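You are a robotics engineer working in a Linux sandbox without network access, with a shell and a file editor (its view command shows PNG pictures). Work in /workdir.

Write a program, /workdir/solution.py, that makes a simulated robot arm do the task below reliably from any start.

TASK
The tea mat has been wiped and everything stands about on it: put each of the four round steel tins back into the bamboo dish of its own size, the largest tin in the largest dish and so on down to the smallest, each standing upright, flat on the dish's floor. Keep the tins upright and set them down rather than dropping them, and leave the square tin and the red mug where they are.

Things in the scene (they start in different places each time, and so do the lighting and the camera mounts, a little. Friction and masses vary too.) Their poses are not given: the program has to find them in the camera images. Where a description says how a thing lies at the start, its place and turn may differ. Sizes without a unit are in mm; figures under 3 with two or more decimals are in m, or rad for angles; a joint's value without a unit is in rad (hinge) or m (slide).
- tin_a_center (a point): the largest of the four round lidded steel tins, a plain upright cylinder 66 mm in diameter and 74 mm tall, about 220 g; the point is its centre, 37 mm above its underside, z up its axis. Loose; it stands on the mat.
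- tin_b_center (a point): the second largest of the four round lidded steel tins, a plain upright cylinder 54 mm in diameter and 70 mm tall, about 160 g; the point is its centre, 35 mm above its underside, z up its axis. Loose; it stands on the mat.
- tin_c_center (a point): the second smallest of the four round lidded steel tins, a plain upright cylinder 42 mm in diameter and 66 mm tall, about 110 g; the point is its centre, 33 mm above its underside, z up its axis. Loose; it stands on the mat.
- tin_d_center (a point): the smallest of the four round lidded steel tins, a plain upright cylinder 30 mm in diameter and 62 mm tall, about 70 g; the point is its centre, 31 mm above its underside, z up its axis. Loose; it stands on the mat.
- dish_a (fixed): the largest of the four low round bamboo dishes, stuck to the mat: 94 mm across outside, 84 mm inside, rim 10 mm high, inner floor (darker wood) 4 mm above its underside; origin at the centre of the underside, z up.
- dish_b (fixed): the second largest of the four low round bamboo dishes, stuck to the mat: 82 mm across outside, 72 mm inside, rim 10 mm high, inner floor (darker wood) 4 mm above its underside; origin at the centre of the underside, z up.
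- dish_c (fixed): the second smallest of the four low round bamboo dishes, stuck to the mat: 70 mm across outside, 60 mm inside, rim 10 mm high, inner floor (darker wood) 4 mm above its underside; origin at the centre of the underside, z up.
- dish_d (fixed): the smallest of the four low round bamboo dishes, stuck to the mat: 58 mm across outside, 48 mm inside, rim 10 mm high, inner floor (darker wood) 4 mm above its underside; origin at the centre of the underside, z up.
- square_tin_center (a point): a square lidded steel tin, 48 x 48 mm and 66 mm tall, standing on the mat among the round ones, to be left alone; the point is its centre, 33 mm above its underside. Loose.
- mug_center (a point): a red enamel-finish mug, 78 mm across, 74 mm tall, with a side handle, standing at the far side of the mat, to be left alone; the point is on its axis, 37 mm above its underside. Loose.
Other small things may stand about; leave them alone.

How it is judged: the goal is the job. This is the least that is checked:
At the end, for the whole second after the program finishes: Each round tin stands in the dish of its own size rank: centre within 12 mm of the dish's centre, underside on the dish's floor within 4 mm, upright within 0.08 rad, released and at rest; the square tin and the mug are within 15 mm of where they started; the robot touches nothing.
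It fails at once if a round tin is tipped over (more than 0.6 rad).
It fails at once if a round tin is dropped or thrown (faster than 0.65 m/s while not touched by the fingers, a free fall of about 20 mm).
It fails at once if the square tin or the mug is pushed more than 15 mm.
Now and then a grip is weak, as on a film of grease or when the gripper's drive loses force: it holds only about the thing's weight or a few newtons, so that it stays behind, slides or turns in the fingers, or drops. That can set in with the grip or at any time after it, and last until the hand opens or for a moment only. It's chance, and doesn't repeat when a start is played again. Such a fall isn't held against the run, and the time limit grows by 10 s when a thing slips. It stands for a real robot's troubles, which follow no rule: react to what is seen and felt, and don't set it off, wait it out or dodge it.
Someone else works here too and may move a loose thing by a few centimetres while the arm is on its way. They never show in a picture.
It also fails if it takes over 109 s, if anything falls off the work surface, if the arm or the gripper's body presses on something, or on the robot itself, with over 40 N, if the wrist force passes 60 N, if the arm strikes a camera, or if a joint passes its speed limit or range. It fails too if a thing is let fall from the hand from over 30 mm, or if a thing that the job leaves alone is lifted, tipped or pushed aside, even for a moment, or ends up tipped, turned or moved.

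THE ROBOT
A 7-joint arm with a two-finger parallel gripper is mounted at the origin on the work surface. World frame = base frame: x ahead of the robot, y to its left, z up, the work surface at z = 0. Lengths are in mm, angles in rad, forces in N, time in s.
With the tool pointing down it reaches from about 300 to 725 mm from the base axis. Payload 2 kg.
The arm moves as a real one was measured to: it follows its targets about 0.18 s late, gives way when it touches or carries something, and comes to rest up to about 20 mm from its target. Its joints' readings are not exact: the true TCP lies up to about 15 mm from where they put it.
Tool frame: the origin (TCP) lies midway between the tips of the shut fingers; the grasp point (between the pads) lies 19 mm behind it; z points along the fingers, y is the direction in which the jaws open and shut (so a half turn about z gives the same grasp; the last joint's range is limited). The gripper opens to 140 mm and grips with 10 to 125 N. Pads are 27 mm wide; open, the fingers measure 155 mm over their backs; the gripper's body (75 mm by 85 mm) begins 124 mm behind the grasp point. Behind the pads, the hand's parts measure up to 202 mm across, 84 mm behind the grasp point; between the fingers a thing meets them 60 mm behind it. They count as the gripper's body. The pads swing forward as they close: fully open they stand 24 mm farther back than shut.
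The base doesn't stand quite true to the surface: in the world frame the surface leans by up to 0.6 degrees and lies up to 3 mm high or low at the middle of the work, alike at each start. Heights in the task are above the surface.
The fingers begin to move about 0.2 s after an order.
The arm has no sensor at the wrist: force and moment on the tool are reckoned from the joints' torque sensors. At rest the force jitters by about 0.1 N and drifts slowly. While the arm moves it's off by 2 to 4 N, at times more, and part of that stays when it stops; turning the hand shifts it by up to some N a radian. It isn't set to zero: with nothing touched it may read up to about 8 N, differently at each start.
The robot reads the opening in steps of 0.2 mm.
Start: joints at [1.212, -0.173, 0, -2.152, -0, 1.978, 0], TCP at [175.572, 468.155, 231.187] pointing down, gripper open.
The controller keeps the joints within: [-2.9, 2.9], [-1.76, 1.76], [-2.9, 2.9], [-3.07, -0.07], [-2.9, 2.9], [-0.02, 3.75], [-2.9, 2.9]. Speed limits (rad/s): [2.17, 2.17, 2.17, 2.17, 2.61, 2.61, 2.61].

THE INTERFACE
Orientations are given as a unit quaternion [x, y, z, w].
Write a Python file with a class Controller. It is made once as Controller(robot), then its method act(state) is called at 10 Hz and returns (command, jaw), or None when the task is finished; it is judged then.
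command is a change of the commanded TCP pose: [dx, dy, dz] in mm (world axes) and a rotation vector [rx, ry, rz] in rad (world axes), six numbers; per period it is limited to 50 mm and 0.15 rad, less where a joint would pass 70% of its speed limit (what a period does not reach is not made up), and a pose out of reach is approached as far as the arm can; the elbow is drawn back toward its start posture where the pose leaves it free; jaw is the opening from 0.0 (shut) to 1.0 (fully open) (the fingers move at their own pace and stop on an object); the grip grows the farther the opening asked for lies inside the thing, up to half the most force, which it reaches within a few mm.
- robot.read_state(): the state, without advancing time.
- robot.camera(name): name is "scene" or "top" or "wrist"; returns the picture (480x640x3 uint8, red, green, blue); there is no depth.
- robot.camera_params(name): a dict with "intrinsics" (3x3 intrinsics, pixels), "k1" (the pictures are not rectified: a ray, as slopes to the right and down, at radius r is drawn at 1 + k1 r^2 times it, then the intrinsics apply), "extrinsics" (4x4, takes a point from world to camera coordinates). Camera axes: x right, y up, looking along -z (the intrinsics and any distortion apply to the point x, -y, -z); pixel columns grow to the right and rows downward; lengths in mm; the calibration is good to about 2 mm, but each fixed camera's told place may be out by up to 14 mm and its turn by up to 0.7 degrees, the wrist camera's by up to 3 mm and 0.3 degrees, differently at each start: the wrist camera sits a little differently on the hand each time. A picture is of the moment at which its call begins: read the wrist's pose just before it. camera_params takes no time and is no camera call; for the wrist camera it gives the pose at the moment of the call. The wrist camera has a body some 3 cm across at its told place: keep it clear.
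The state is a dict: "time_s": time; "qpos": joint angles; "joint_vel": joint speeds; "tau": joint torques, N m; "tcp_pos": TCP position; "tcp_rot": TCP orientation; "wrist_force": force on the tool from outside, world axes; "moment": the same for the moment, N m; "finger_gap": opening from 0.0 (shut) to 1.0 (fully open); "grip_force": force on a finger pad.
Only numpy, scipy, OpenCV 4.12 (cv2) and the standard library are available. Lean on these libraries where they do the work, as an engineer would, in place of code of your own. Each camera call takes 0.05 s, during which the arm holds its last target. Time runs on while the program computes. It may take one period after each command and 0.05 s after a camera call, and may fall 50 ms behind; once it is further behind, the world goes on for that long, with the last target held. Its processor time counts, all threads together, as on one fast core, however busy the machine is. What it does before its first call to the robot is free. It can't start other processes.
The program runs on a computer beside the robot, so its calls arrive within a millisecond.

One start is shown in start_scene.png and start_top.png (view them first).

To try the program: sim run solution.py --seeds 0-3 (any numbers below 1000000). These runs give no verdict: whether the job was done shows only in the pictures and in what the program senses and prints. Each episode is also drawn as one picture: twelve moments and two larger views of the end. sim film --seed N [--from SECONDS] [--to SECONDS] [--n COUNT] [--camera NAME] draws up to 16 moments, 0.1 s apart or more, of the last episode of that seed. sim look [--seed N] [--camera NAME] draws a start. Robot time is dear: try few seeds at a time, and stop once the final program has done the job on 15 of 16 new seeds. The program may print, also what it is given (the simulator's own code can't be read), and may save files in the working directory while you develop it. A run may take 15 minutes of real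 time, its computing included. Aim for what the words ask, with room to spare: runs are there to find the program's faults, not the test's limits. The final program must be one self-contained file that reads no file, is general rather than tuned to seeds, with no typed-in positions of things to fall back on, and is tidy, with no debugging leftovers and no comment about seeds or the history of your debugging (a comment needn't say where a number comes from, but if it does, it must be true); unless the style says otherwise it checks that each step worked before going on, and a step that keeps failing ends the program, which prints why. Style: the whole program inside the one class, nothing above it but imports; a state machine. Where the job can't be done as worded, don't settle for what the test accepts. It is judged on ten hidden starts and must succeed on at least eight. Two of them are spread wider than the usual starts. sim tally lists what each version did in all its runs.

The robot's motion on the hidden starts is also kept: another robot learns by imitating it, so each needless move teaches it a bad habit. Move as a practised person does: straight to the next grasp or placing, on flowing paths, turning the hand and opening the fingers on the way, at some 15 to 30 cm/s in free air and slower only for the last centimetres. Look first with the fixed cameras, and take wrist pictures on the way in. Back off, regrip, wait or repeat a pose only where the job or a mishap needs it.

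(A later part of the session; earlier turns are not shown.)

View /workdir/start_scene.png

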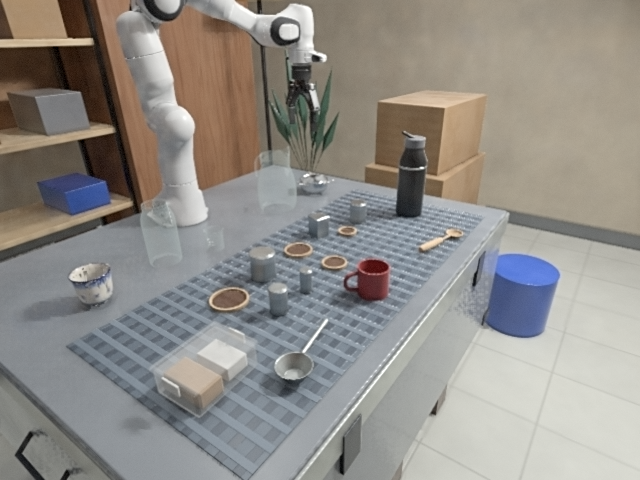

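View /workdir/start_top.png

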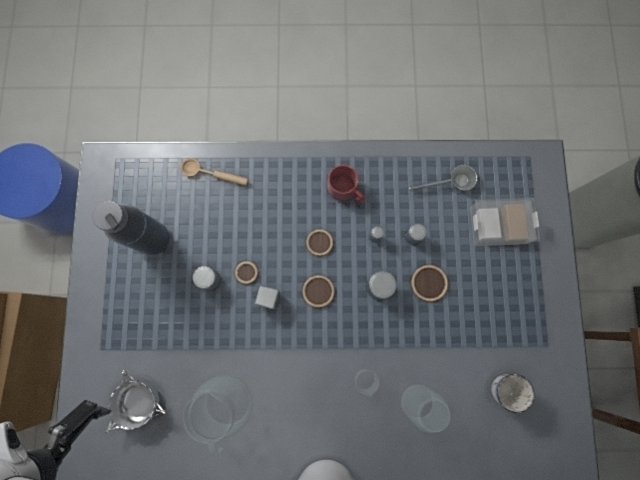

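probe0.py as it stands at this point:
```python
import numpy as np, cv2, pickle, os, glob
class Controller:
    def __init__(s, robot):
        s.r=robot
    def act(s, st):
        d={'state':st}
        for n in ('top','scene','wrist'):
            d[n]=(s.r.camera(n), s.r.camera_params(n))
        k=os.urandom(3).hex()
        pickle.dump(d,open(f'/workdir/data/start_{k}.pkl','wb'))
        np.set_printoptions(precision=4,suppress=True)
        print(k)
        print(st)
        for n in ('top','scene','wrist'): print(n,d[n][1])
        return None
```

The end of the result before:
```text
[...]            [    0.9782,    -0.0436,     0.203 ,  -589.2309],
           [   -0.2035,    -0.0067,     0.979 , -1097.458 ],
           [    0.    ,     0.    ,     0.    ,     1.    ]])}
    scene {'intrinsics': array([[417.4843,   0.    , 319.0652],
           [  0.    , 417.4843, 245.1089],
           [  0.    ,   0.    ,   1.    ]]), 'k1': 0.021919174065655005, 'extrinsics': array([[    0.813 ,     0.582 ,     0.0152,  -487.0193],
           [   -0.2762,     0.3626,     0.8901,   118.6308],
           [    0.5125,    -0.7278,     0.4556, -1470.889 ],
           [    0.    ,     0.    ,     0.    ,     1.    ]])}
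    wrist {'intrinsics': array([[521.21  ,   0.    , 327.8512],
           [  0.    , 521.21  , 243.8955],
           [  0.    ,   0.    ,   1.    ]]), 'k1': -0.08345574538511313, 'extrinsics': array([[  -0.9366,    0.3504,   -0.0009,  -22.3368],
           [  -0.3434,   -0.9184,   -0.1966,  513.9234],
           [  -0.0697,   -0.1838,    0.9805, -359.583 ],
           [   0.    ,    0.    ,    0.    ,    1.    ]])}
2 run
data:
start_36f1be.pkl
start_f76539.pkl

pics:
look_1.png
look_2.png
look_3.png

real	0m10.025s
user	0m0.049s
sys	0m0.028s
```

```bash
cd /workdir; sim run probe0.py --seeds 2-15 | grep -A2 '^seed' | grep -v peaks| head -5; ls data; cat > an0.py <<'E'
import pickle,glob,numpy as np,cv2,os
from scipy.spatial.transform import Rotation as R
np.set_printoptions(precision=3,suppress=True)
fs=sorted(glob.glob('data/start_*.pkl'),key=os.path.getmtime)
for i,f in enumerate(fs):
    os.rename(f,f'data/s{i}.pkl')
d=pickle.load(open('data/s0.pkl','rb'))
st=d['state'];T=np.eye(4);T[:3,:3]=R.from_quat(st['tcp_rot']).as_matrix();T[:3,3]=st['tcp_pos']
print(T)
print(np.linalg.inv(T)@np.linalg.inv(d['wrist'][1]['extrinsics']))
for n in ('top','scene'): print(np.linalg.inv(d[n][1]['extrinsics']))
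ims=[]
for i in range(16):
    d=pickle.load(open(f'data/s{i}.pkl','rb'))
    ims.append(d['top'][0][120:370,80:560,::-1])
cv2.imwrite('pics/m.png',np.vstack([np.hstack(ims[i*4:i*4+4]) for i in range(4)]))
ims=[]
for i in range(16):
    d=pickle.load(open(f'data/s{i}.pkl','rb'))
    ims.append(d['scene'][0][120:400,100:500,::-1])
cv2.imwrite('pics/m2.png',np.vstack([np.hstack(ims[i*4:i*4+4]) for i in range(4)]))
E
python3 an0.py
```

View /workdir/pics/m.png

View /workdir/pics/m2.png

```text
seed 2: ran (1.45 s)
  printed:
--
seed 3: ran (1.45 s)
  printed:
start_02976d.pkl
start_111e15.pkl
start_3657ec.pkl
start_36f1be.pkl
start_418831.pkl
start_49432c.pkl
start_4c5e75.pkl
start_70bcab.pkl
start_83e233.pkl
start_851b3e.pkl
start_9e9c03.pkl
start_a66240.pkl
start_ab0a46.pkl
start_b30911.pkl
start_d3bd20.pkl
start_f76539.pkl
[[  0.351   0.936  -0.001 175.315]
 [  0.936  -0.351  -0.004 467.473]
 [ -0.004  -0.     -1.    229.214]
 [  0.      0.      0.      1.   ]]
[[  -0.001   -0.98    -0.201  -67.005]
 [  -1.       0.001   -0.001  -23.096]
 [   0.001    0.201   -0.98  -224.089]
 [   0.       0.       0.       1.   ]]
[[  -0.041    0.978   -0.204  354.625]
 [  -0.999   -0.044   -0.007    5.219]
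 [  -0.015    0.203    0.979 1194.692]
 [   0.       0.       0.       1.   ]]
[[   0.813   -0.276    0.513 1182.587]
 [   0.582    0.363   -0.728 -830.147]
 [   0.015    0.89     0.456  571.943]
 [   0.       0.       0.       1.   ]]
```

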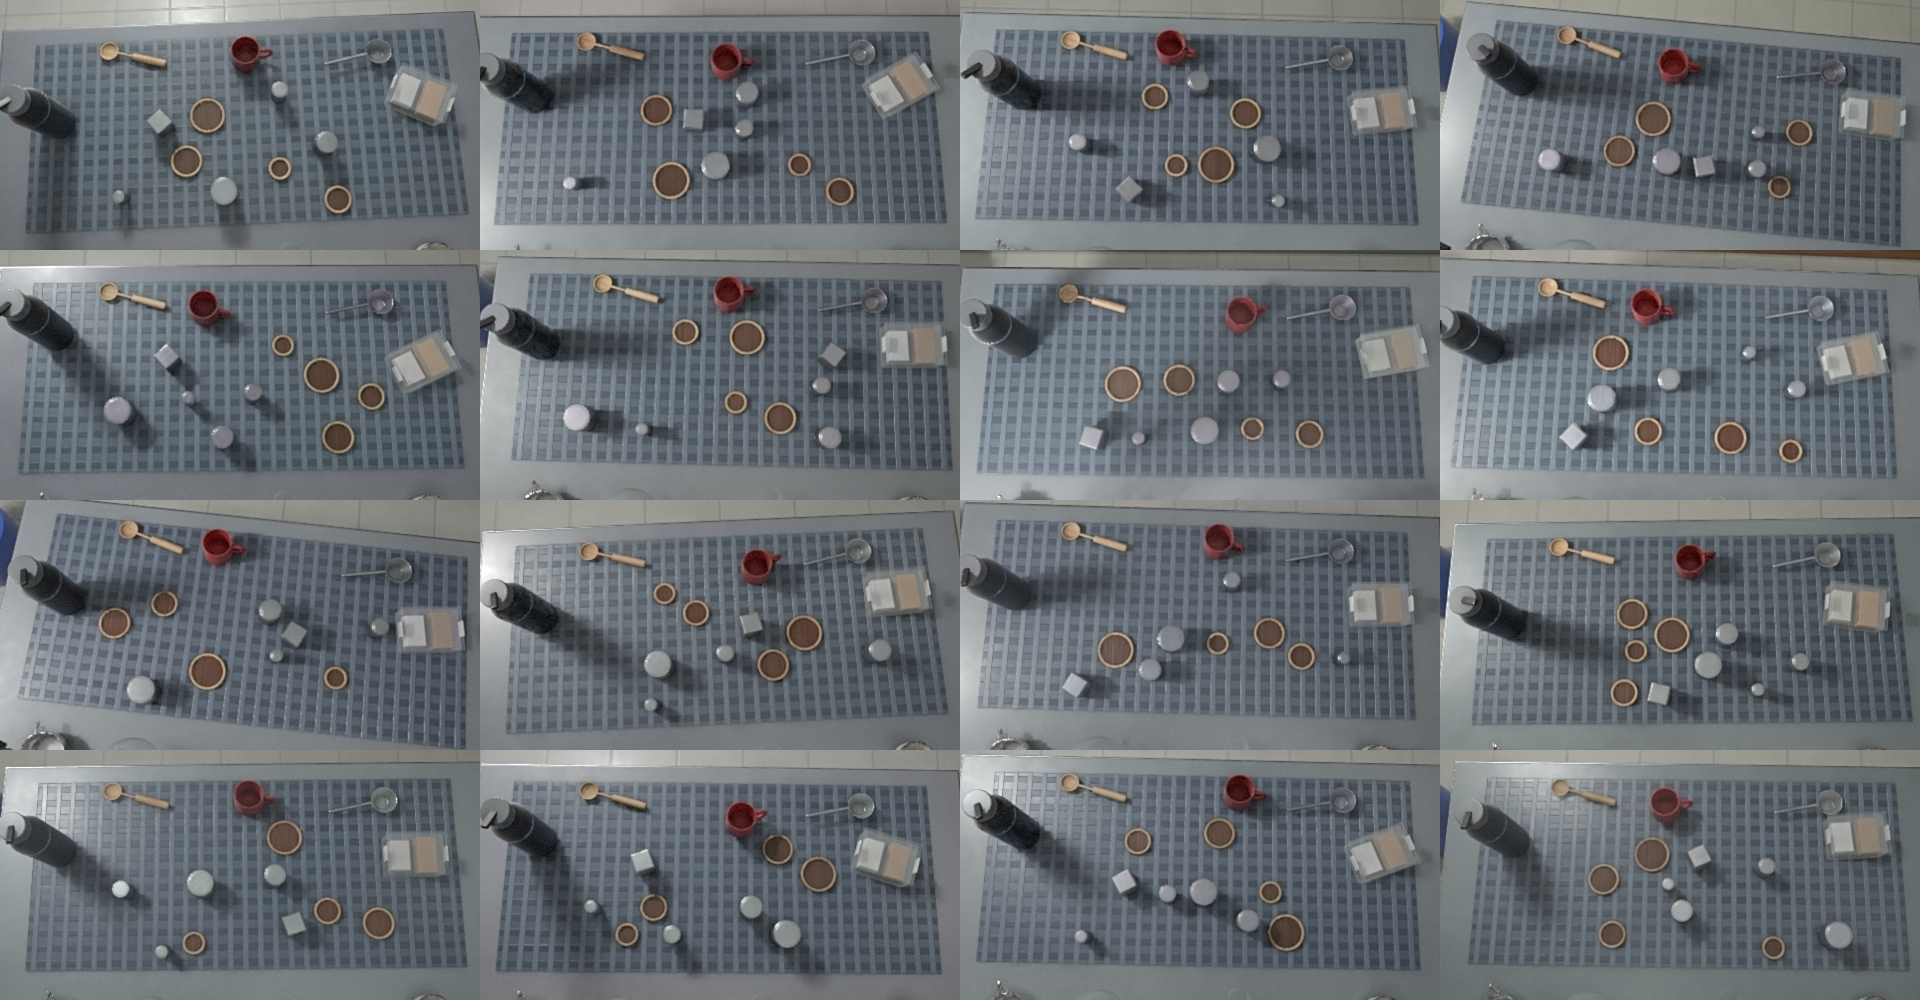

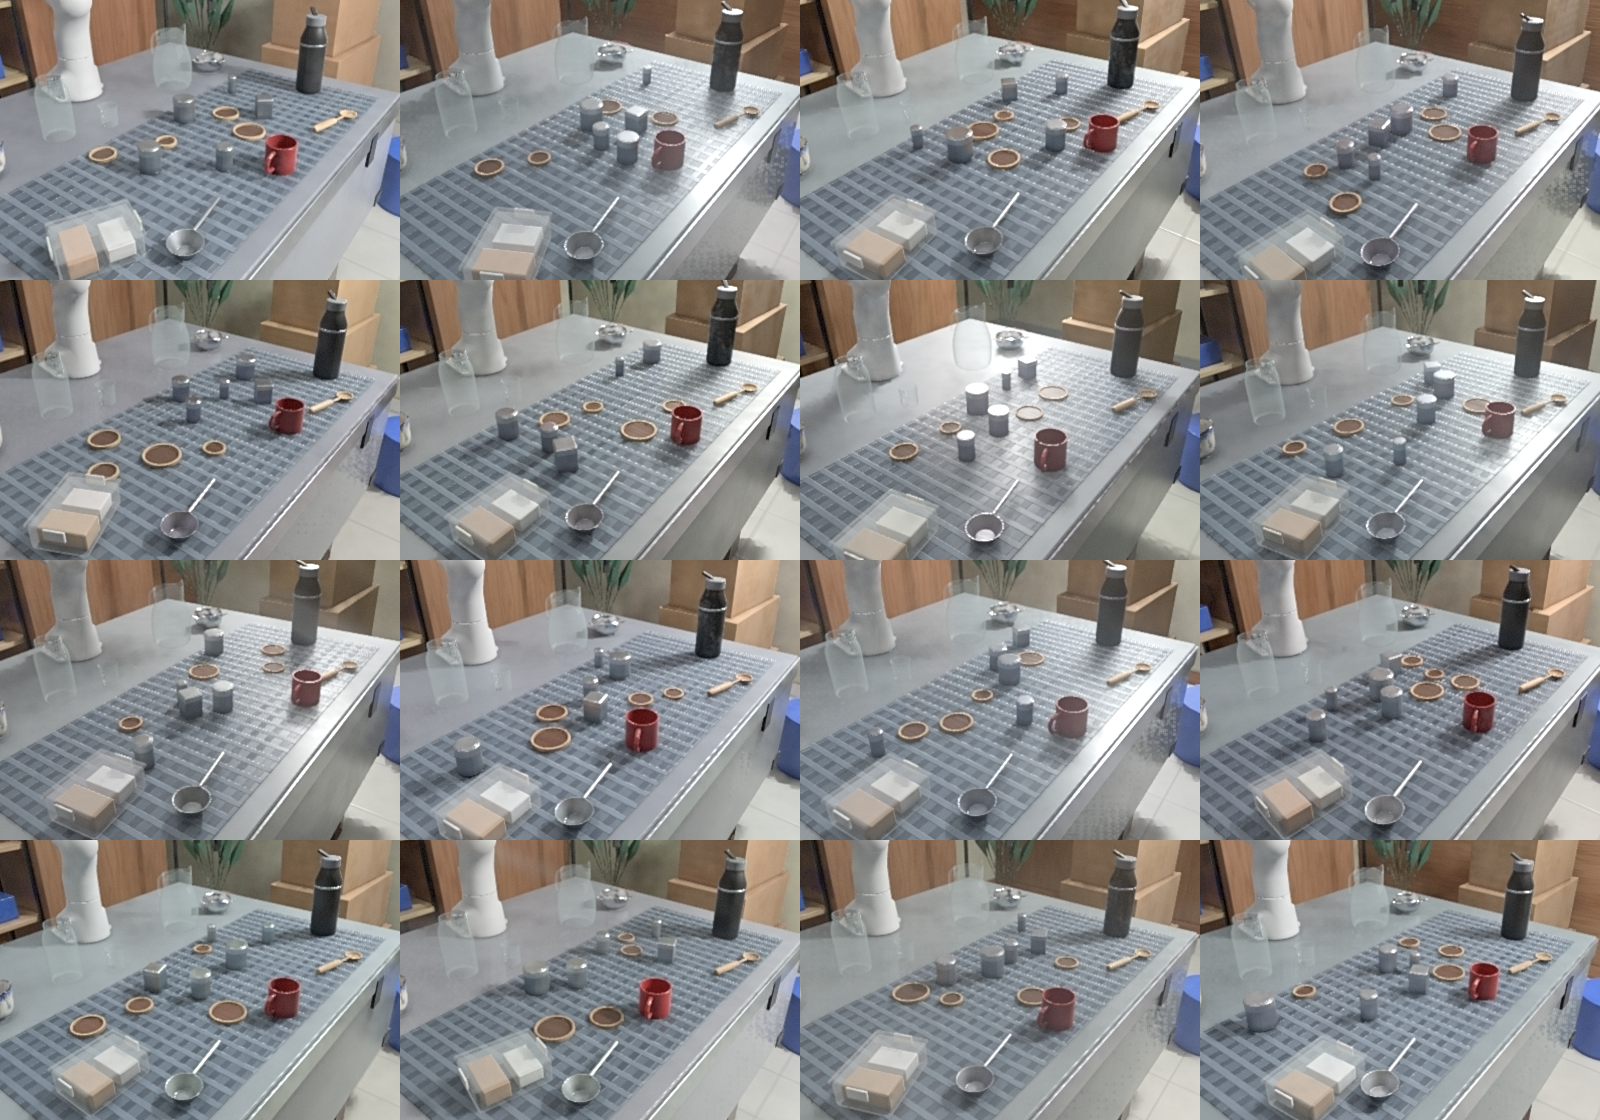

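```bash
cd /workdir; cat > an1.py <<'E'
import pickle,numpy as np,cv2
rows=[]
for i in (3,4,8,15):
    d=pickle.load(open(f'data/s{i}.pkl','rb'))
    im=d['top'][0][160:350,170:490]
    f=cv2.GaussianBlur(im.astype(np.float32),(0,0),0.7)
    c=np.log((f[...,0]+5)/(f[...,2]+5))
    c=np.clip((c+0.35)*500,0,255).astype(np.uint8)
    rows.append(cv2.resize(np.hstack([im[...,::-1],cv2.cvtColor(c,8)]),None,fx=2.5,fy=2.5,interpolation=cv2.INTER_CUBIC))
cv2.imwrite('pics/m.png',np.vstack(rows))
E
python3 an1.py
```

View /workdir/pics/m.png

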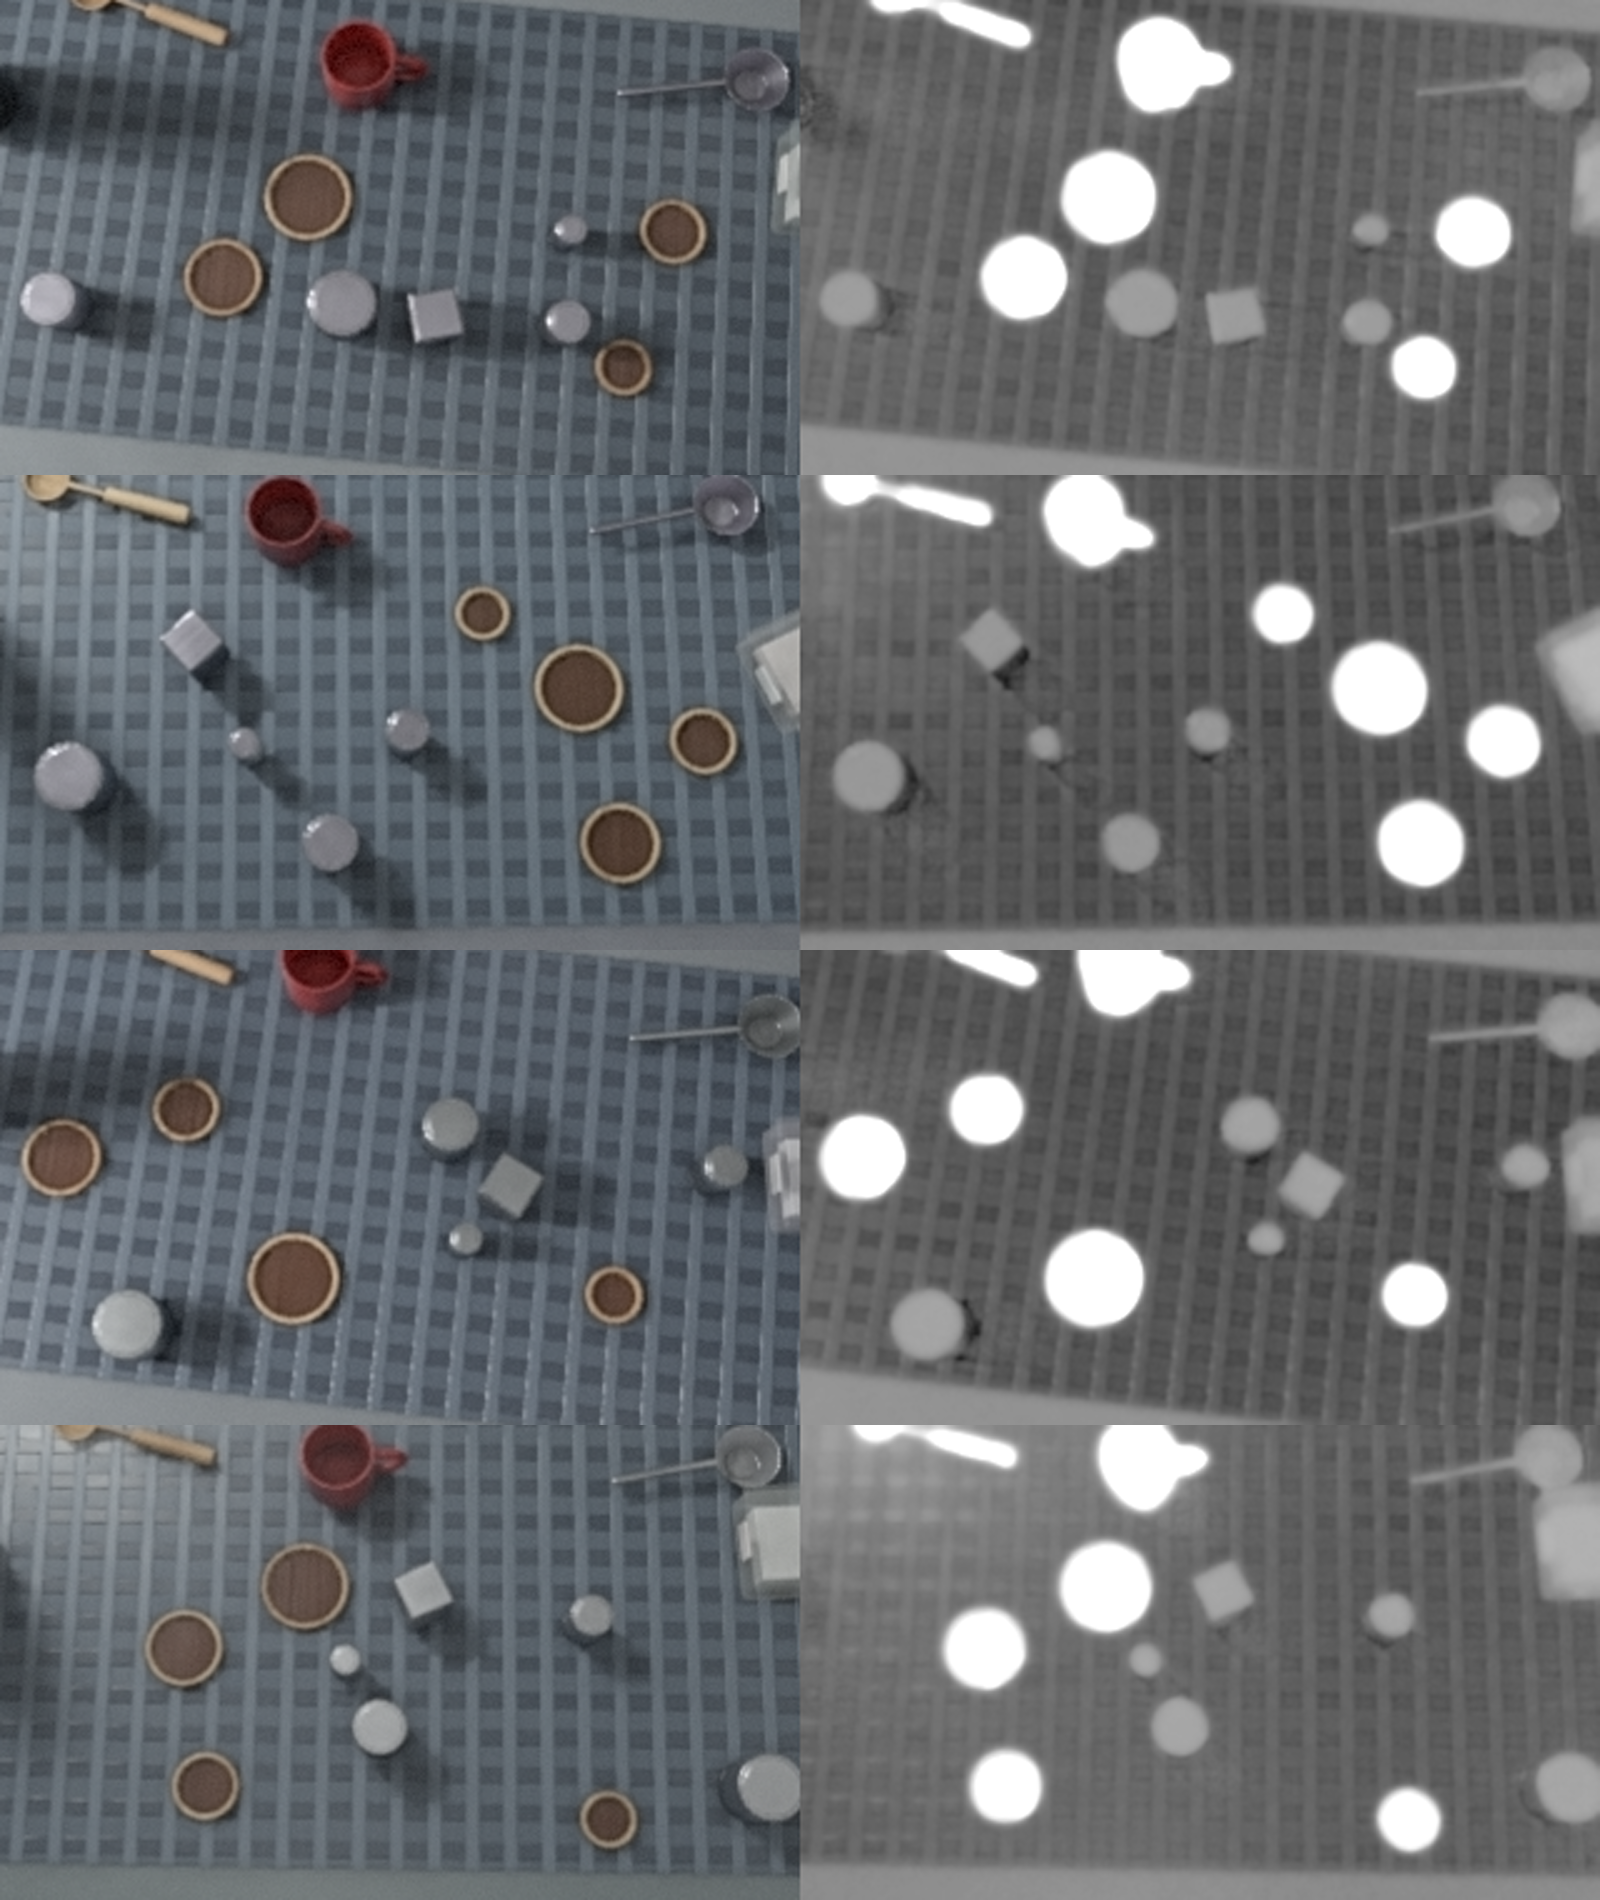

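```bash
cd /workdir; cat > an2.py <<'E'
import pickle,numpy as np,cv2,time
np.set_printoptions(precision=1,suppress=True)
def project(cam,P):
    E=cam['extrinsics'];K=cam['intrinsics']
    q=P@E[:3,:3].T+E[:3,3]
    s=q[...,:2]*[1,-1]/-q[...,2:]
    s=s*(1+cam['k1']*(s**2).sum(-1,keepdims=True))
    return (s*[K[0,0],K[1,1]]+K[:2,2]).astype(np.float32)
def ray(cam,uv):
    K=cam['intrinsics'];T=np.linalg.inv(cam['extrinsics'])
    s=cv2.undistortPoints(np.array([[uv]],float),K,np.array([cam['k1'],0,0,0]))[0,0]
    return T[:3,3],T[:3,:3]@[s[0],-s[1],-1]
def tri(*a):
    A=0;b=0
    for c,u in a:
        o,d=ray(c,u);d/=np.linalg.norm(d);M=np.eye(3)-np.outer(d,d);A=A+M;b=b+M@o
    return np.linalg.solve(A,b)
if __name__=='__main__':
    d=pickle.load(open('data/s0.pkl','rb'))
    cv2.imwrite('pics/m.png',np.vstack([cv2.resize(d['scene'][0][100:340,100:500,::-1],None,fx=3,fy=3,interpolation=2),cv2.resize(d['top'][0][240:480,60:460,::-1],None,fx=3,fy=3,interpolation=2)]))
    ims=[]
    xs=np.arange(850,0,-2.);ys=np.arange(620,-620,-2.)
    X,Y=np.meshgrid(xs,ys,indexing='ij')
    acc=0;mx=None
    for i in range(16):
        d=pickle.load(open(f'data/s{i}.pkl','rb'))
        m=project(d['top'][1],np.dstack([X,Y,X*0+10]))
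        o=cv2.remap(d['top'][0],m,None,1)
        mx=o if mx is None else np.maximum(mx,o)
    mx=cv2.resize(mx[...,::-1],None,fx=2,fy=2)
    for x in range(100,850,100): cv2.line(mx,(0,850-x),(1240,850-x),(0,255,0)); cv2.putText(mx,str(x),(0,850-x),0,.5,(0,255,255))
    for y in range(-600,601,100): cv2.line(mx,(620-y,0),(620-y,850),(0,255,0)); cv2.putText(mx,str(y),(620-y,15),0,.5,(0,255,255))
    cv2.imwrite('pics/m2.png',mx)
E
python3 an2.py
```

View /workdir/pics/m.png

View /workdir/pics/m2.png

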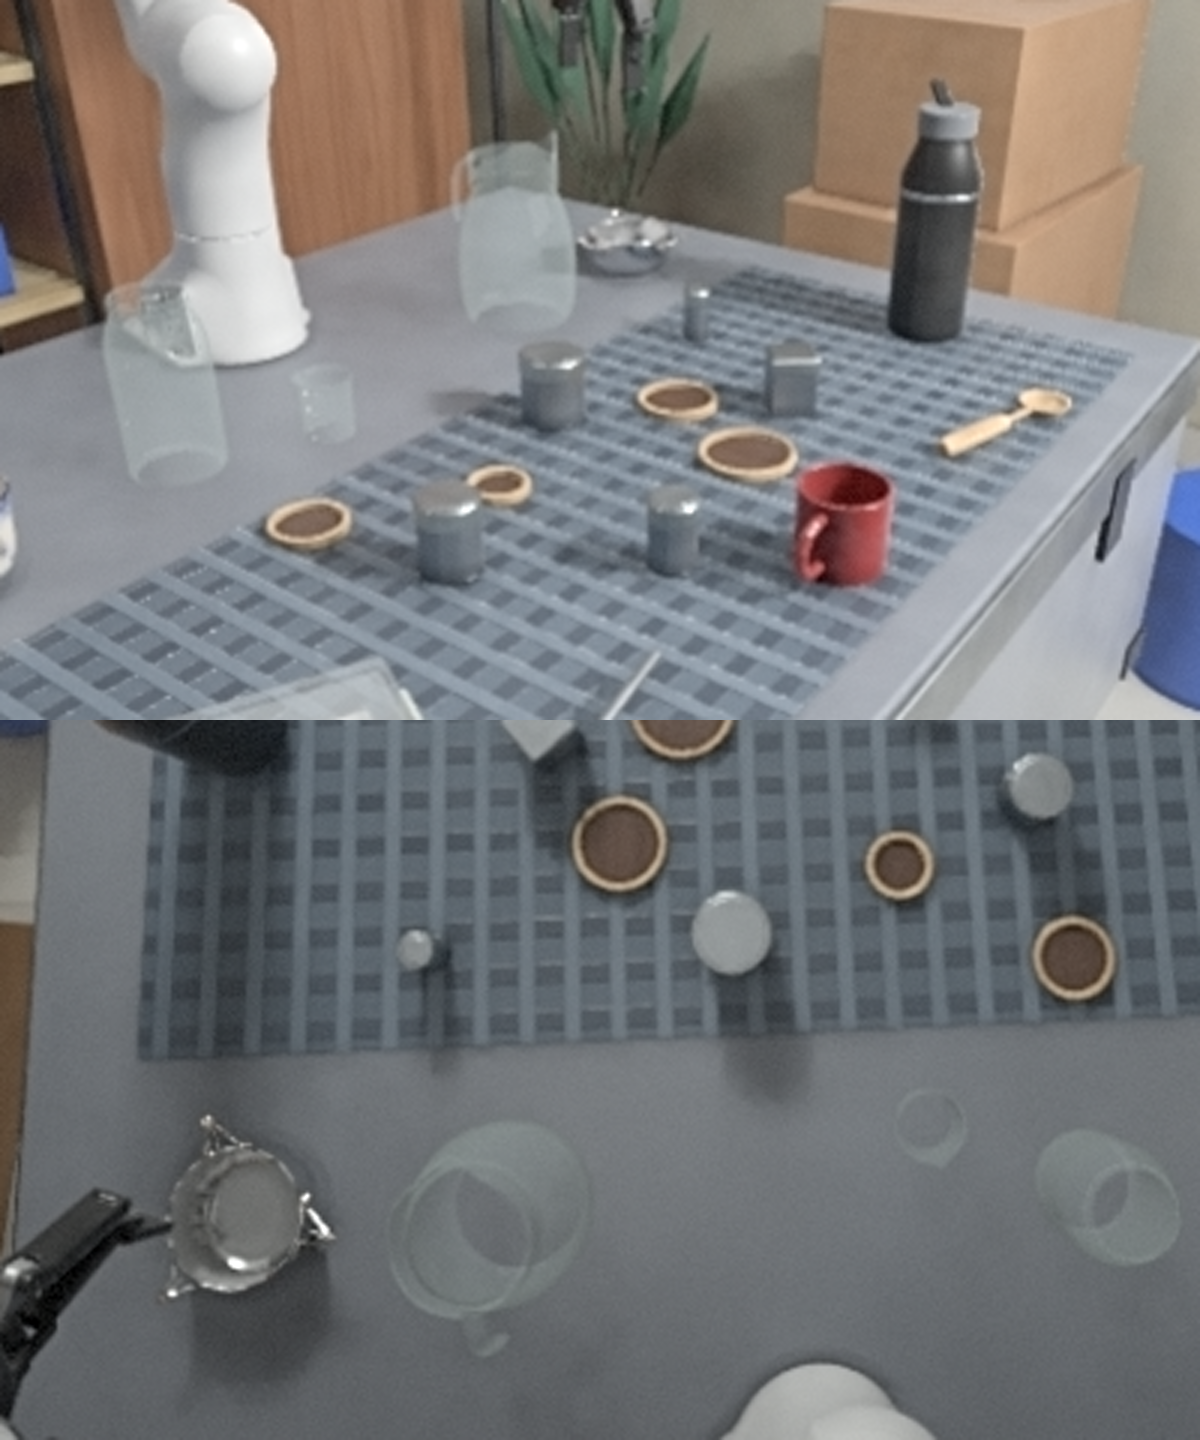

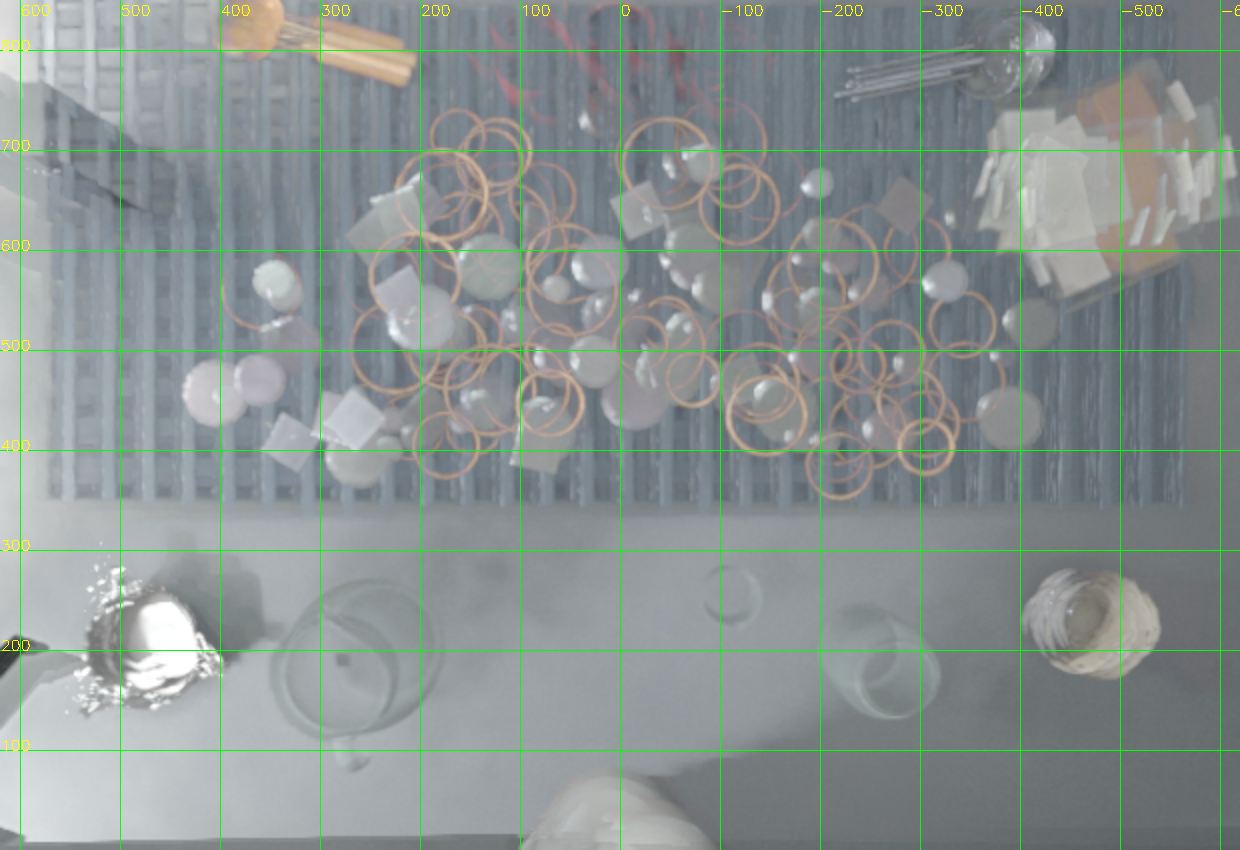

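```bash
cd /workdir; cat > topdet.py <<'E'
import pickle,numpy as np,cv2,time
from scipy import ndimage
from an2 import project
np.set_printoptions(precision=1,suppress=True)
PX=2.5
def ortho(img,cam,z):
    X,Y=np.meshgrid(np.arange(280,800,PX),np.arange(-560,560,PX),indexing='ij')
    return cv2.remap(img,project(cam,np.dstack([X,Y,X*0+z])),None,1),np.dstack([X,Y])
def warm(img):
    f=np.log(img.astype(np.float32)+5)
    return f[...,0]-f[...,2]
def blobs(mask,XY):
    out=[]
    for c in cv2.findContours(mask.astype(np.uint8),cv2.RETR_EXTERNAL,cv2.CHAIN_APPROX_NONE)[0]:
        if cv2.contourArea(c)<40: continue
        P=XY[c[:,0,1],c[:,0,0]].astype(np.float32)
        m=cv2.moments(P); ctr=np.array([m['m10'],m['m01']])/m['m00']
        d=np.linalg.norm(P-ctr,axis=1)
        out.append((ctr,d.mean()+1.2,d.std()))
    return out
def detect(img,cam):
    o,XY=ortho(img,cam,10);w=warm(o)
    red=np.log(o[...,0]+5.)-np.log(o[...,1]+5.)
    dishes=[b for b in blobs(ndimage.binary_fill_holes((w>0.2)),XY) if b[2]<1.5 and 25<b[1]<52 and np.hypot(*b[0])<760]
    o,XY=ortho(img,cam,68);w=warm(o)
    bg=cv2.GaussianBlur(cv2.morphologyEx(cv2.GaussianBlur(w,(0,0),2),cv2.MORPH_OPEN,np.ones((45,45))),(0,0),6)
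    m=(w-bg>0.1)&~ndimage.binary_dilation(w>0.15,iterations=2)
    m=ndimage.binary_opening(m,iterations=2)
    tins=[b for b in blobs(m,XY) if b[2]<3.5 and 11<b[1]<38 and np.hypot(*b[0])<760]
    return sorted(dishes,key=lambda b:-b[1]),sorted(tins,key=lambda b:-b[1])
if __name__=='__main__':
  for i in range(16):
    d=pickle.load(open(f'data/s{i}.pkl','rb'))
    D,T=detect(*d['top'])
    print(i,'D',[f'{b[1]:.1f}' for b in D],'T',[f'{b[0]} {b[1]:.1f}/{b[2]:.1f}' for b in T])
E
python3 topdet.py
```

```text
0 D [] T ['[415.   73.5] 31.5/1.3', '[ 526.7 -191.1] 27.2/0.9', '[597.3 234.4] 24.6/2.1', '[670.5 -79.4] 19.3/0.8', '[412.9 336.7] 14.3/1.2']
1 D ['41.0', '28.1'] T ['[492.2  14.1] 34.7/0.9', '[677.1 -67.9] 28.5/1.2', '[611.1  69.1] 28.2/2.2', '[584.6 -58.2] 22.8/1.3', '[453.8 372.8] 12.2/0.9']
2 D ['46.9', '40.4'] T ['[ 541.6 -168.2] 35.1/1.4', '[718.3  12. ] 29.0/1.5', '[432.7 181.5] 27.8/2.8', '[549.9 318. ] 20.5/0.9', '[ 408.5 -193.3] 15.6/1.0']
3 D ['45.6', '40.6', '28.6'] T ['[486.5  47.4] 33.4/1.4', '[482.3 -46.3] 26.5/2.5', '[464.5 341.5] 24.6/1.0', '[ 487.4 -180.5] 22.0/1.2', '[ 582.3 -178.7] 14.3/1.4']
4 D ['43.1', '37.9', '31.3', '25.4'] T ['[496.1 313. ] 33.1/1.0', '[424.3  52.3] 26.9/0.9', '[632.2 192. ] 25.6/2.6', '[535.9 -26.1] 21.1/1.0', '[525.5 137.9] 14.7/1.1']
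5 D ['27.8'] T ['[453.6 383.8] 31.8/1.0', '[ 418.6 -257.6] 28.5/1.1', '[ 632.4 -269.3] 28.5/2.4', '[ 550.5 -238.5] 23.0/1.2', '[428.6 217.1] 15.0/0.9']
6 D ['43.0', '37.4', '31.1', '25.1'] T ['[451.5 -15. ] 32.9/1.1', '[576.8 -73.2] 27.6/1.0', '[430.8 265.8] 26.3/2.2', '[ 584.9 -209. ] 21.5/0.9', '[430.2 149.4] 14.3/0.8']
7 D ['40.4', '28.0'] T ['[525.9 187.6] 32.7/1.4', '[578.8  19.3] 27.1/1.3', '[429.5 249.6] 23.6/2.1', '[ 561.2 -309.2] 21.4/1.1', '[ 653.9 -187.3] 15.0/1.3']
8 D ['41.3', '28.5'] T ['[393.6 246.7] 33.5/0.9', '[ 576.8 -114.8] 29.0/2.5', '[632.  -46.9] 28.7/1.0', '[ 622.4 -329.2] 22.8/1.1', '[517.4 -74.9] 16.0/0.9']
9 D ['34.2', '28.6'] T ['[512.3 176.8] 32.6/1.3', '[ 518.9 -391. ] 28.0/1.0', '[605.8 -66.9] 27.3/2.3', '[532.    4.4] 21.6/0.8', '[412.  196.5] 14.3/0.8']
10 D ['40.0', '25.8'] T ['[687.8 -78.7] 17.7/1.8', '[ 491.  -367.5] 13.6/1.0', '[538.7  79.7] 13.2/1.8']
11 D ['46.9', '41.5'] T ['[472.6 -47.6] 34.6/0.8', '[552.  -96.1] 29.3/1.1', '[401.1  77.4] 27.8/2.3', '[ 479.5 -280.5] 23.0/1.1', '[ 410.1 -170.1] 16.3/0.9']
12 D ['45.1', '38.3', '32.3', '25.2'] T ['[574.1 124.6] 33.3/0.9', '[592.8 -68.5] 27.7/0.9', '[ 466.2 -113.6] 27.0/2.4', '[560.8 330.2] 19.6/0.8', '[401.  220.4] 14.1/0.8']
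13 D ['44.7', '32.2'] T ['[ 438.1 -154.4] 35.2/1.2', '[620.  208.2] 29.0/3.3', '[505.  -66.6] 28.5/0.9', '[436.8 130.1] 21.9/0.9', '[505.4 335.3] 15.7/0.7']
14 D ['38.3', '25.7'] T ['[524.9   4.8] 33.8/0.9', '[ 456. -109.] 28.2/1.0', '[545.6 205.9] 24.4/2.1', '[517.9  95.6] 21.1/0.8', '[404.7 306. ] 13.4/0.7']
15 D ['43.4', '36.8', '30.8', '25.1'] T ['[ 429.5 -369.5] 33.0/1.1', '[483.9  24.6] 27.0/0.9', '[626.3 -17.6] 26.2/2.2', '[ 603.3 -192.1] 21.9/0.9', '[551.3  61.4] 13.4/0.8']
```

```bash
cd /workdir; cat > topdet.py <<'E'
import pickle,numpy as np,cv2,time
from scipy import ndimage
np.set_printoptions(precision=1,suppress=True)
def project(cam,P):
    E=cam['extrinsics'];K=cam['intrinsics']
    q=P@E[:3,:3].T+E[:3,3]
    s=q[...,:2]*[1,-1]/-q[...,2:]
    s=s*(1+cam['k1']*(s**2).sum(-1,keepdims=True))
    return (s*[K[0,0],K[1,1]]+K[:2,2]).astype(np.float32)
PX=2.
def ortho(img,cam,z):
    X,Y=np.meshgrid(np.arange(280,800,PX),np.arange(-540,540,PX),indexing='ij')
    return cv2.remap(img,project(cam,np.dstack([X,Y,X*0+z])),None,1),np.dstack([X,Y])
def feats(img):
    f=np.log(img.astype(np.float32)+5)
    return f[...,0]-f[...,2],f[...,1]
def field(f,g0):
    f=cv2.GaussianBlur(f,(0,0),0.8)
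    gx=cv2.Sobel(f,-1,0,1)/8;gy=cv2.Sobel(f,-1,1,0)/8
    n=np.hypot(gx,gy)+g0
    return gx/n,gy/n
def ring(G,r):
    n=int(r+3);i,j=np.mgrid[-n:n+1,-n:n+1];d=np.hypot(i,j)+1e-6
    w=np.exp(-.5*((d-r)/.7)**2);w/=w.sum()
    return -(cv2.filter2D(G[0],-1,w*i/d)+cv2.filter2D(G[1],-1,w*j/d))
def peaks(s,XY,n=3):
    s=s.copy();out=[]
    for _ in range(n):
        k=np.unravel_index(s.argmax(),s.shape);out.append((XY[k],s[k]))
        s[np.linalg.norm(XY-XY[k],axis=2)<30]=-1
    return out
def detect(img,cam):
    o,XY=ortho(img,cam,10);w,l=feats(o);reach=np.linalg.norm(XY,axis=2)<760
    G=field(w+.5*l,.06)
    D=[peaks(ring(G,r/PX)*reach*(cv2.blur(w,(9,9))>.1),XY) for r in (47,41,35,29)]
    o,XY=ortho(img,cam,68);w,l=feats(o)
    G=field(w+.25*l,.025)
    T=[peaks(ring(G,r/PX)*reach*(cv2.blur(w,(9,9))<.12),XY) for r in (33,27,21,15)]
    return D,T
if __name__=='__main__':
  for i in range(16):
    d=pickle.load(open(f'data/s{i}.pkl','rb'))
    t=time.time();D,T=detect(*d['top'])
    print(i,'D',[' '.join(f'{p[1]:.2f}' for p in b[:2]) for b in D],'T',[f'{b[0][0]}'+' '.join(f'{p[1]:.2f}' for p in b[:2]) for b in T],round(time.time()-t,2))
E
python3 topdet.py
```

```text
0 D ['0.62 0.46', '0.64 0.46', '0.67 0.48', '0.66 0.21'] T ['[416.  74.]0.67 0.41', '[ 528. -190.]0.66 0.57', '[670. -80.]0.69 0.38', '[412. 336.]0.65 0.43'] 0.46
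1 D ['0.64 0.47', '0.63 0.45', '0.63 0.43', '0.64 0.31'] T ['[492.  14.]0.65 0.53', '[678. -68.]0.64 0.56', '[584. -58.]0.66 0.38', '[454. 374.]0.68 0.40'] 0.44
2 D ['0.62 0.54', '0.63 0.52', '0.63 0.49', '0.65 0.22'] T ['[ 540. -168.]0.65 0.49', '[718.  14.]0.62 0.55', '[550. 320.]0.67 0.37', '[ 408. -194.]0.70 0.43'] 0.4
3 D ['0.67 0.44', '0.65 0.45', '0.65 0.43', '0.66 0.27'] T ['[486.  48.]0.65 0.38', '[464. 342.]0.66 0.59', '[ 488. -180.]0.69 0.41', '[ 582. -178.]0.66 0.44'] 0.4
4 D ['0.67 0.42', '0.65 0.44', '0.66 0.44', '0.65 0.24'] T ['[496. 312.]0.70 0.42', '[424.  52.]0.65 0.56', '[536. -26.]0.63 0.40', '[526. 138.]0.62 0.40'] 0.43
5 D ['0.62 0.48', '0.63 0.50', '0.64 0.46', '0.66 0.25'] T ['[454. 384.]0.68 0.41', '[ 418. -258.]0.68 0.60', '[ 550. -238.]0.68 0.42', '[428. 218.]0.67 0.43'] 0.45
6 D ['0.63 0.46', '0.62 0.44', '0.62 0.42', '0.63 0.34'] T ['[452. -14.]0.65 0.43', '[576. -74.]0.65 0.57', '[ 584. -208.]0.66 0.39', '[430. 150.]0.68 0.44'] 0.43
7 D ['0.63 0.49', '0.64 0.42', '0.65 0.48', '0.64 0.27'] T ['[526. 188.]0.63 0.43', '[578.  20.]0.64 0.59', '[ 560. -308.]0.66 0.39', '[ 654. -188.]0.66 0.42'] 0.5
8 D ['0.67 0.48', '0.64 0.45', '0.65 0.45', '0.66 0.27'] T ['[394. 248.]0.69 0.47', '[632. -46.]0.67 0.61', '[ 622. -330.]0.65 0.45', '[516. -74.]0.69 0.42'] 0.44
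9 D ['0.65 0.46', '0.66 0.42', '0.63 0.38', '0.62 0.24'] T ['[512. 178.]0.68 0.46', '[ 518. -390.]0.65 0.57', '[532.   4.]0.68 0.39', '[412. 196.]0.69 0.42'] 0.42
10 D ['0.61 0.44', '0.64 0.44', '0.63 0.42', '0.64 0.18'] T ['[532.  74.]0.60 0.34', '[450. 124.]0.63 0.53', '[688. -78.]0.64 0.41', '[ 492. -366.]0.64 0.41'] 0.42
11 D ['0.65 0.48', '0.62 0.48', '0.66 0.48', '0.65 0.25'] T ['[472. -46.]0.71 0.46', '[552. -96.]0.68 0.59', '[ 480. -280.]0.68 0.42', '[ 410. -170.]0.73 0.40'] 0.43
12 D ['0.62 0.47', '0.62 0.47', '0.64 0.44', '0.62 0.22'] T ['[574. 124.]0.69 0.40', '[592. -68.]0.69 0.61', '[560. 330.]0.75 0.42', '[402. 220.]0.70 0.43'] 0.43
13 D ['0.65 0.45', '0.62 0.48', '0.65 0.45', '0.65 0.28'] T ['[ 438. -154.]0.71 0.41', '[506. -66.]0.70 0.57', '[438. 130.]0.71 0.47', '[506. 336.]0.71 0.43'] 0.48
14 D ['0.66 0.41', '0.62 0.39', '0.61 0.45', '0.65 0.26'] T ['[524.   4.]0.68 0.40', '[ 456. -108.]0.70 0.60', '[518.  96.]0.70 0.43', '[406. 306.]0.70 0.42'] 0.4
15 D ['0.57 0.38', '0.57 0.39', '0.60 0.41', '0.62 0.23'] T ['[ 430. -370.]0.69 0.35', '[484.  24.]0.72 0.60', '[ 604. -192.]0.68 0.41', '[552.  62.]0.69 0.40'] 0.46
```

```bash
cd /workdir; (sed -n '1,/^if __name__/p' topdet.py | head -n -1; cat <<'E'
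from scipy.spatial.transform import Rotation as R
class Controller:
    def __init__(s,robot):
        s.r=robot;s.log=[];s.g=s.run();s.started=False
    def act(s,st):
        s.st=st
        try: return next(s.g)
        except StopIteration:
            pickle.dump(s.log,open('/workdir/data/probe1.pkl','wb'));return None
    def move(s,p,yaw,jaw,T,hold=0,pic=0,tag=''):
        p=np.array(p,float);n=int(T*10);p0=s.p.copy();y0=s.yaw
        for i in range(1,n+1+hold):
            u=min(1,i/n);u=u*u*(3-2*u)
            q=p0+(p-p0)*u;y=y0+(yaw-y0)*u
            e=dict(st=s.st,cmd=q,yaw=y,jaw=jaw,tag=tag)
            if pic and i%pic==0:
                e['st2']=s.r.read_state();e['cam']=s.r.camera_params('wrist');e['img']=s.r.camera('wrist')
            s.log.append(e)
            d=np.r_[q-s.p,0,0,y-s.yaw];s.p=q;s.yaw=y
            yield d,jaw
    def run(s):
        cam=s.r.camera_params('top');D,T=detect(s.r.camera('top'),cam)
        s.p=np.array([175.572,468.155,231.187]);s.yaw=1.212
        print([t[0] for t in T],[t[0] for t in D])
        for k,dia,h in ((0,66,74),(3,30,62)):
            t=T[k][0][0];d=D[k][0][0];j=(dia+45)/140
            yield from s.move([*t,220 if k==0 else 130],0.3,j,2.5,6,5,'app')
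            yield from s.move([*t,100],0.3,j,1.2,6,3,'down')
            yield from s.move([*t,30],0.3,j,1.2,6,3,'down2')
            yield from s.move([*t,30],0.3,0,1.5,0,5,'close')
            yield from s.move([*t,130],0.3,0,1.0,6,4,'lift')
            yield from s.move([*d,130],0.3,0,2.0,6,4,'carry')
            yield from s.move([*d,50],0.3,0,1.2,6,3,'lower')
            for z in np.arange(48,10,-2):
                if z==48: f0=s.st['wrist_force'][2]
                yield from s.move([*d,z],0.3,0,0.1,0,0,'touch')
                if s.st['wrist_force'][2]-f0>9: break
            yield from s.move(s.p,0.3,0,.5,0,5,'wait')
            yield from s.move(s.p,0.3,j,1.2,0,6,'open')
            yield from s.move([*d,130],0.3,j,1.0,0,3,'up')
E
) > probe1.py; sim run probe1.py --seeds 4; cat > an3.py <<'E'
import pickle,numpy as np,cv2
from scipy.spatial.transform import Rotation as R
np.set_printoptions(precision=1,suppress=True,linewidth=200)
L=pickle.load(open('data/probe1.pkl','rb'));ims=[]
for i,e in enumerate(L):
    s=e['st'];M=R.from_quat(s['tcp_rot']).as_matrix()
    print(i,e['tag'],f"{s['time_s']:.2f}",e['cmd'],s['tcp_pos']-e['cmd'],f"{np.arctan2(M[1,0],M[0,0])-e['yaw']:.3f}",M[:2,2]*1000,'F',s['wrist_force'],f"{s['finger_gap']*140:.1f} {s['grip_force']:.1f}",'*' if 'img' in e else '')
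E
python3 an3.py | head -230
```

```text
seed 4: stopped at 41.28 s: the program stopped with an error, or used up its computing time (41.28 s, 0.13 s of it while the program computed)
  peaks (forces smoothed over 0.04 s; joint_speed as a share of its limit): {'wrist_N': 12.76, 'joint_speed': 0.21}
  printed:
    Traceback (most recent call last):
      File "/workdir/probe1.py", line 46, in act
        try: return next(s.g)
                    ~~~~^^^^^
    StopIteration
    
    During handling of the above exception, another exception occurred:
    
    Traceback (most recent call last):
      File "/workdir/probe1.py", line 48, in act
        pickle.dump(s.log,open('/workdir/data/probe1.pkl','wb'));return None
        ~~~~~~~~~~~^^^^^^^^^^^^^^^^^^^^^^^^^^^^^^^^^^^^^^^^^^^^^
    OSError: [Errno 27] File too large
    [(array([486.,  48.]), np.float32(0.64530003)), (array([464., 342.]), np.float32(0.6593851)), (array([ 488., -180.]), np.float32(0.69048786)), (array([ 582., -178.]), np.float32(0.657194))] [(array([604.,  98.]), np.float32(0.66673636)), (array([510., 180.]), np.float32(0.6479386)), (array([ 602., -296.]), np.float32(0.65013003)), (array([ 452., -250.]), np.float32(0.6586637))]
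seed 4 drawn, picture: /workdir/pics/film_17_4.png
1 run
Traceback (most recent call last):
  File "/workdir/an3.py", line 4, in <module>
    L=pickle.load(open('data/probe1.pkl','rb'));ims=[]
_pickle.UnpicklingError: pickle data was truncated
```

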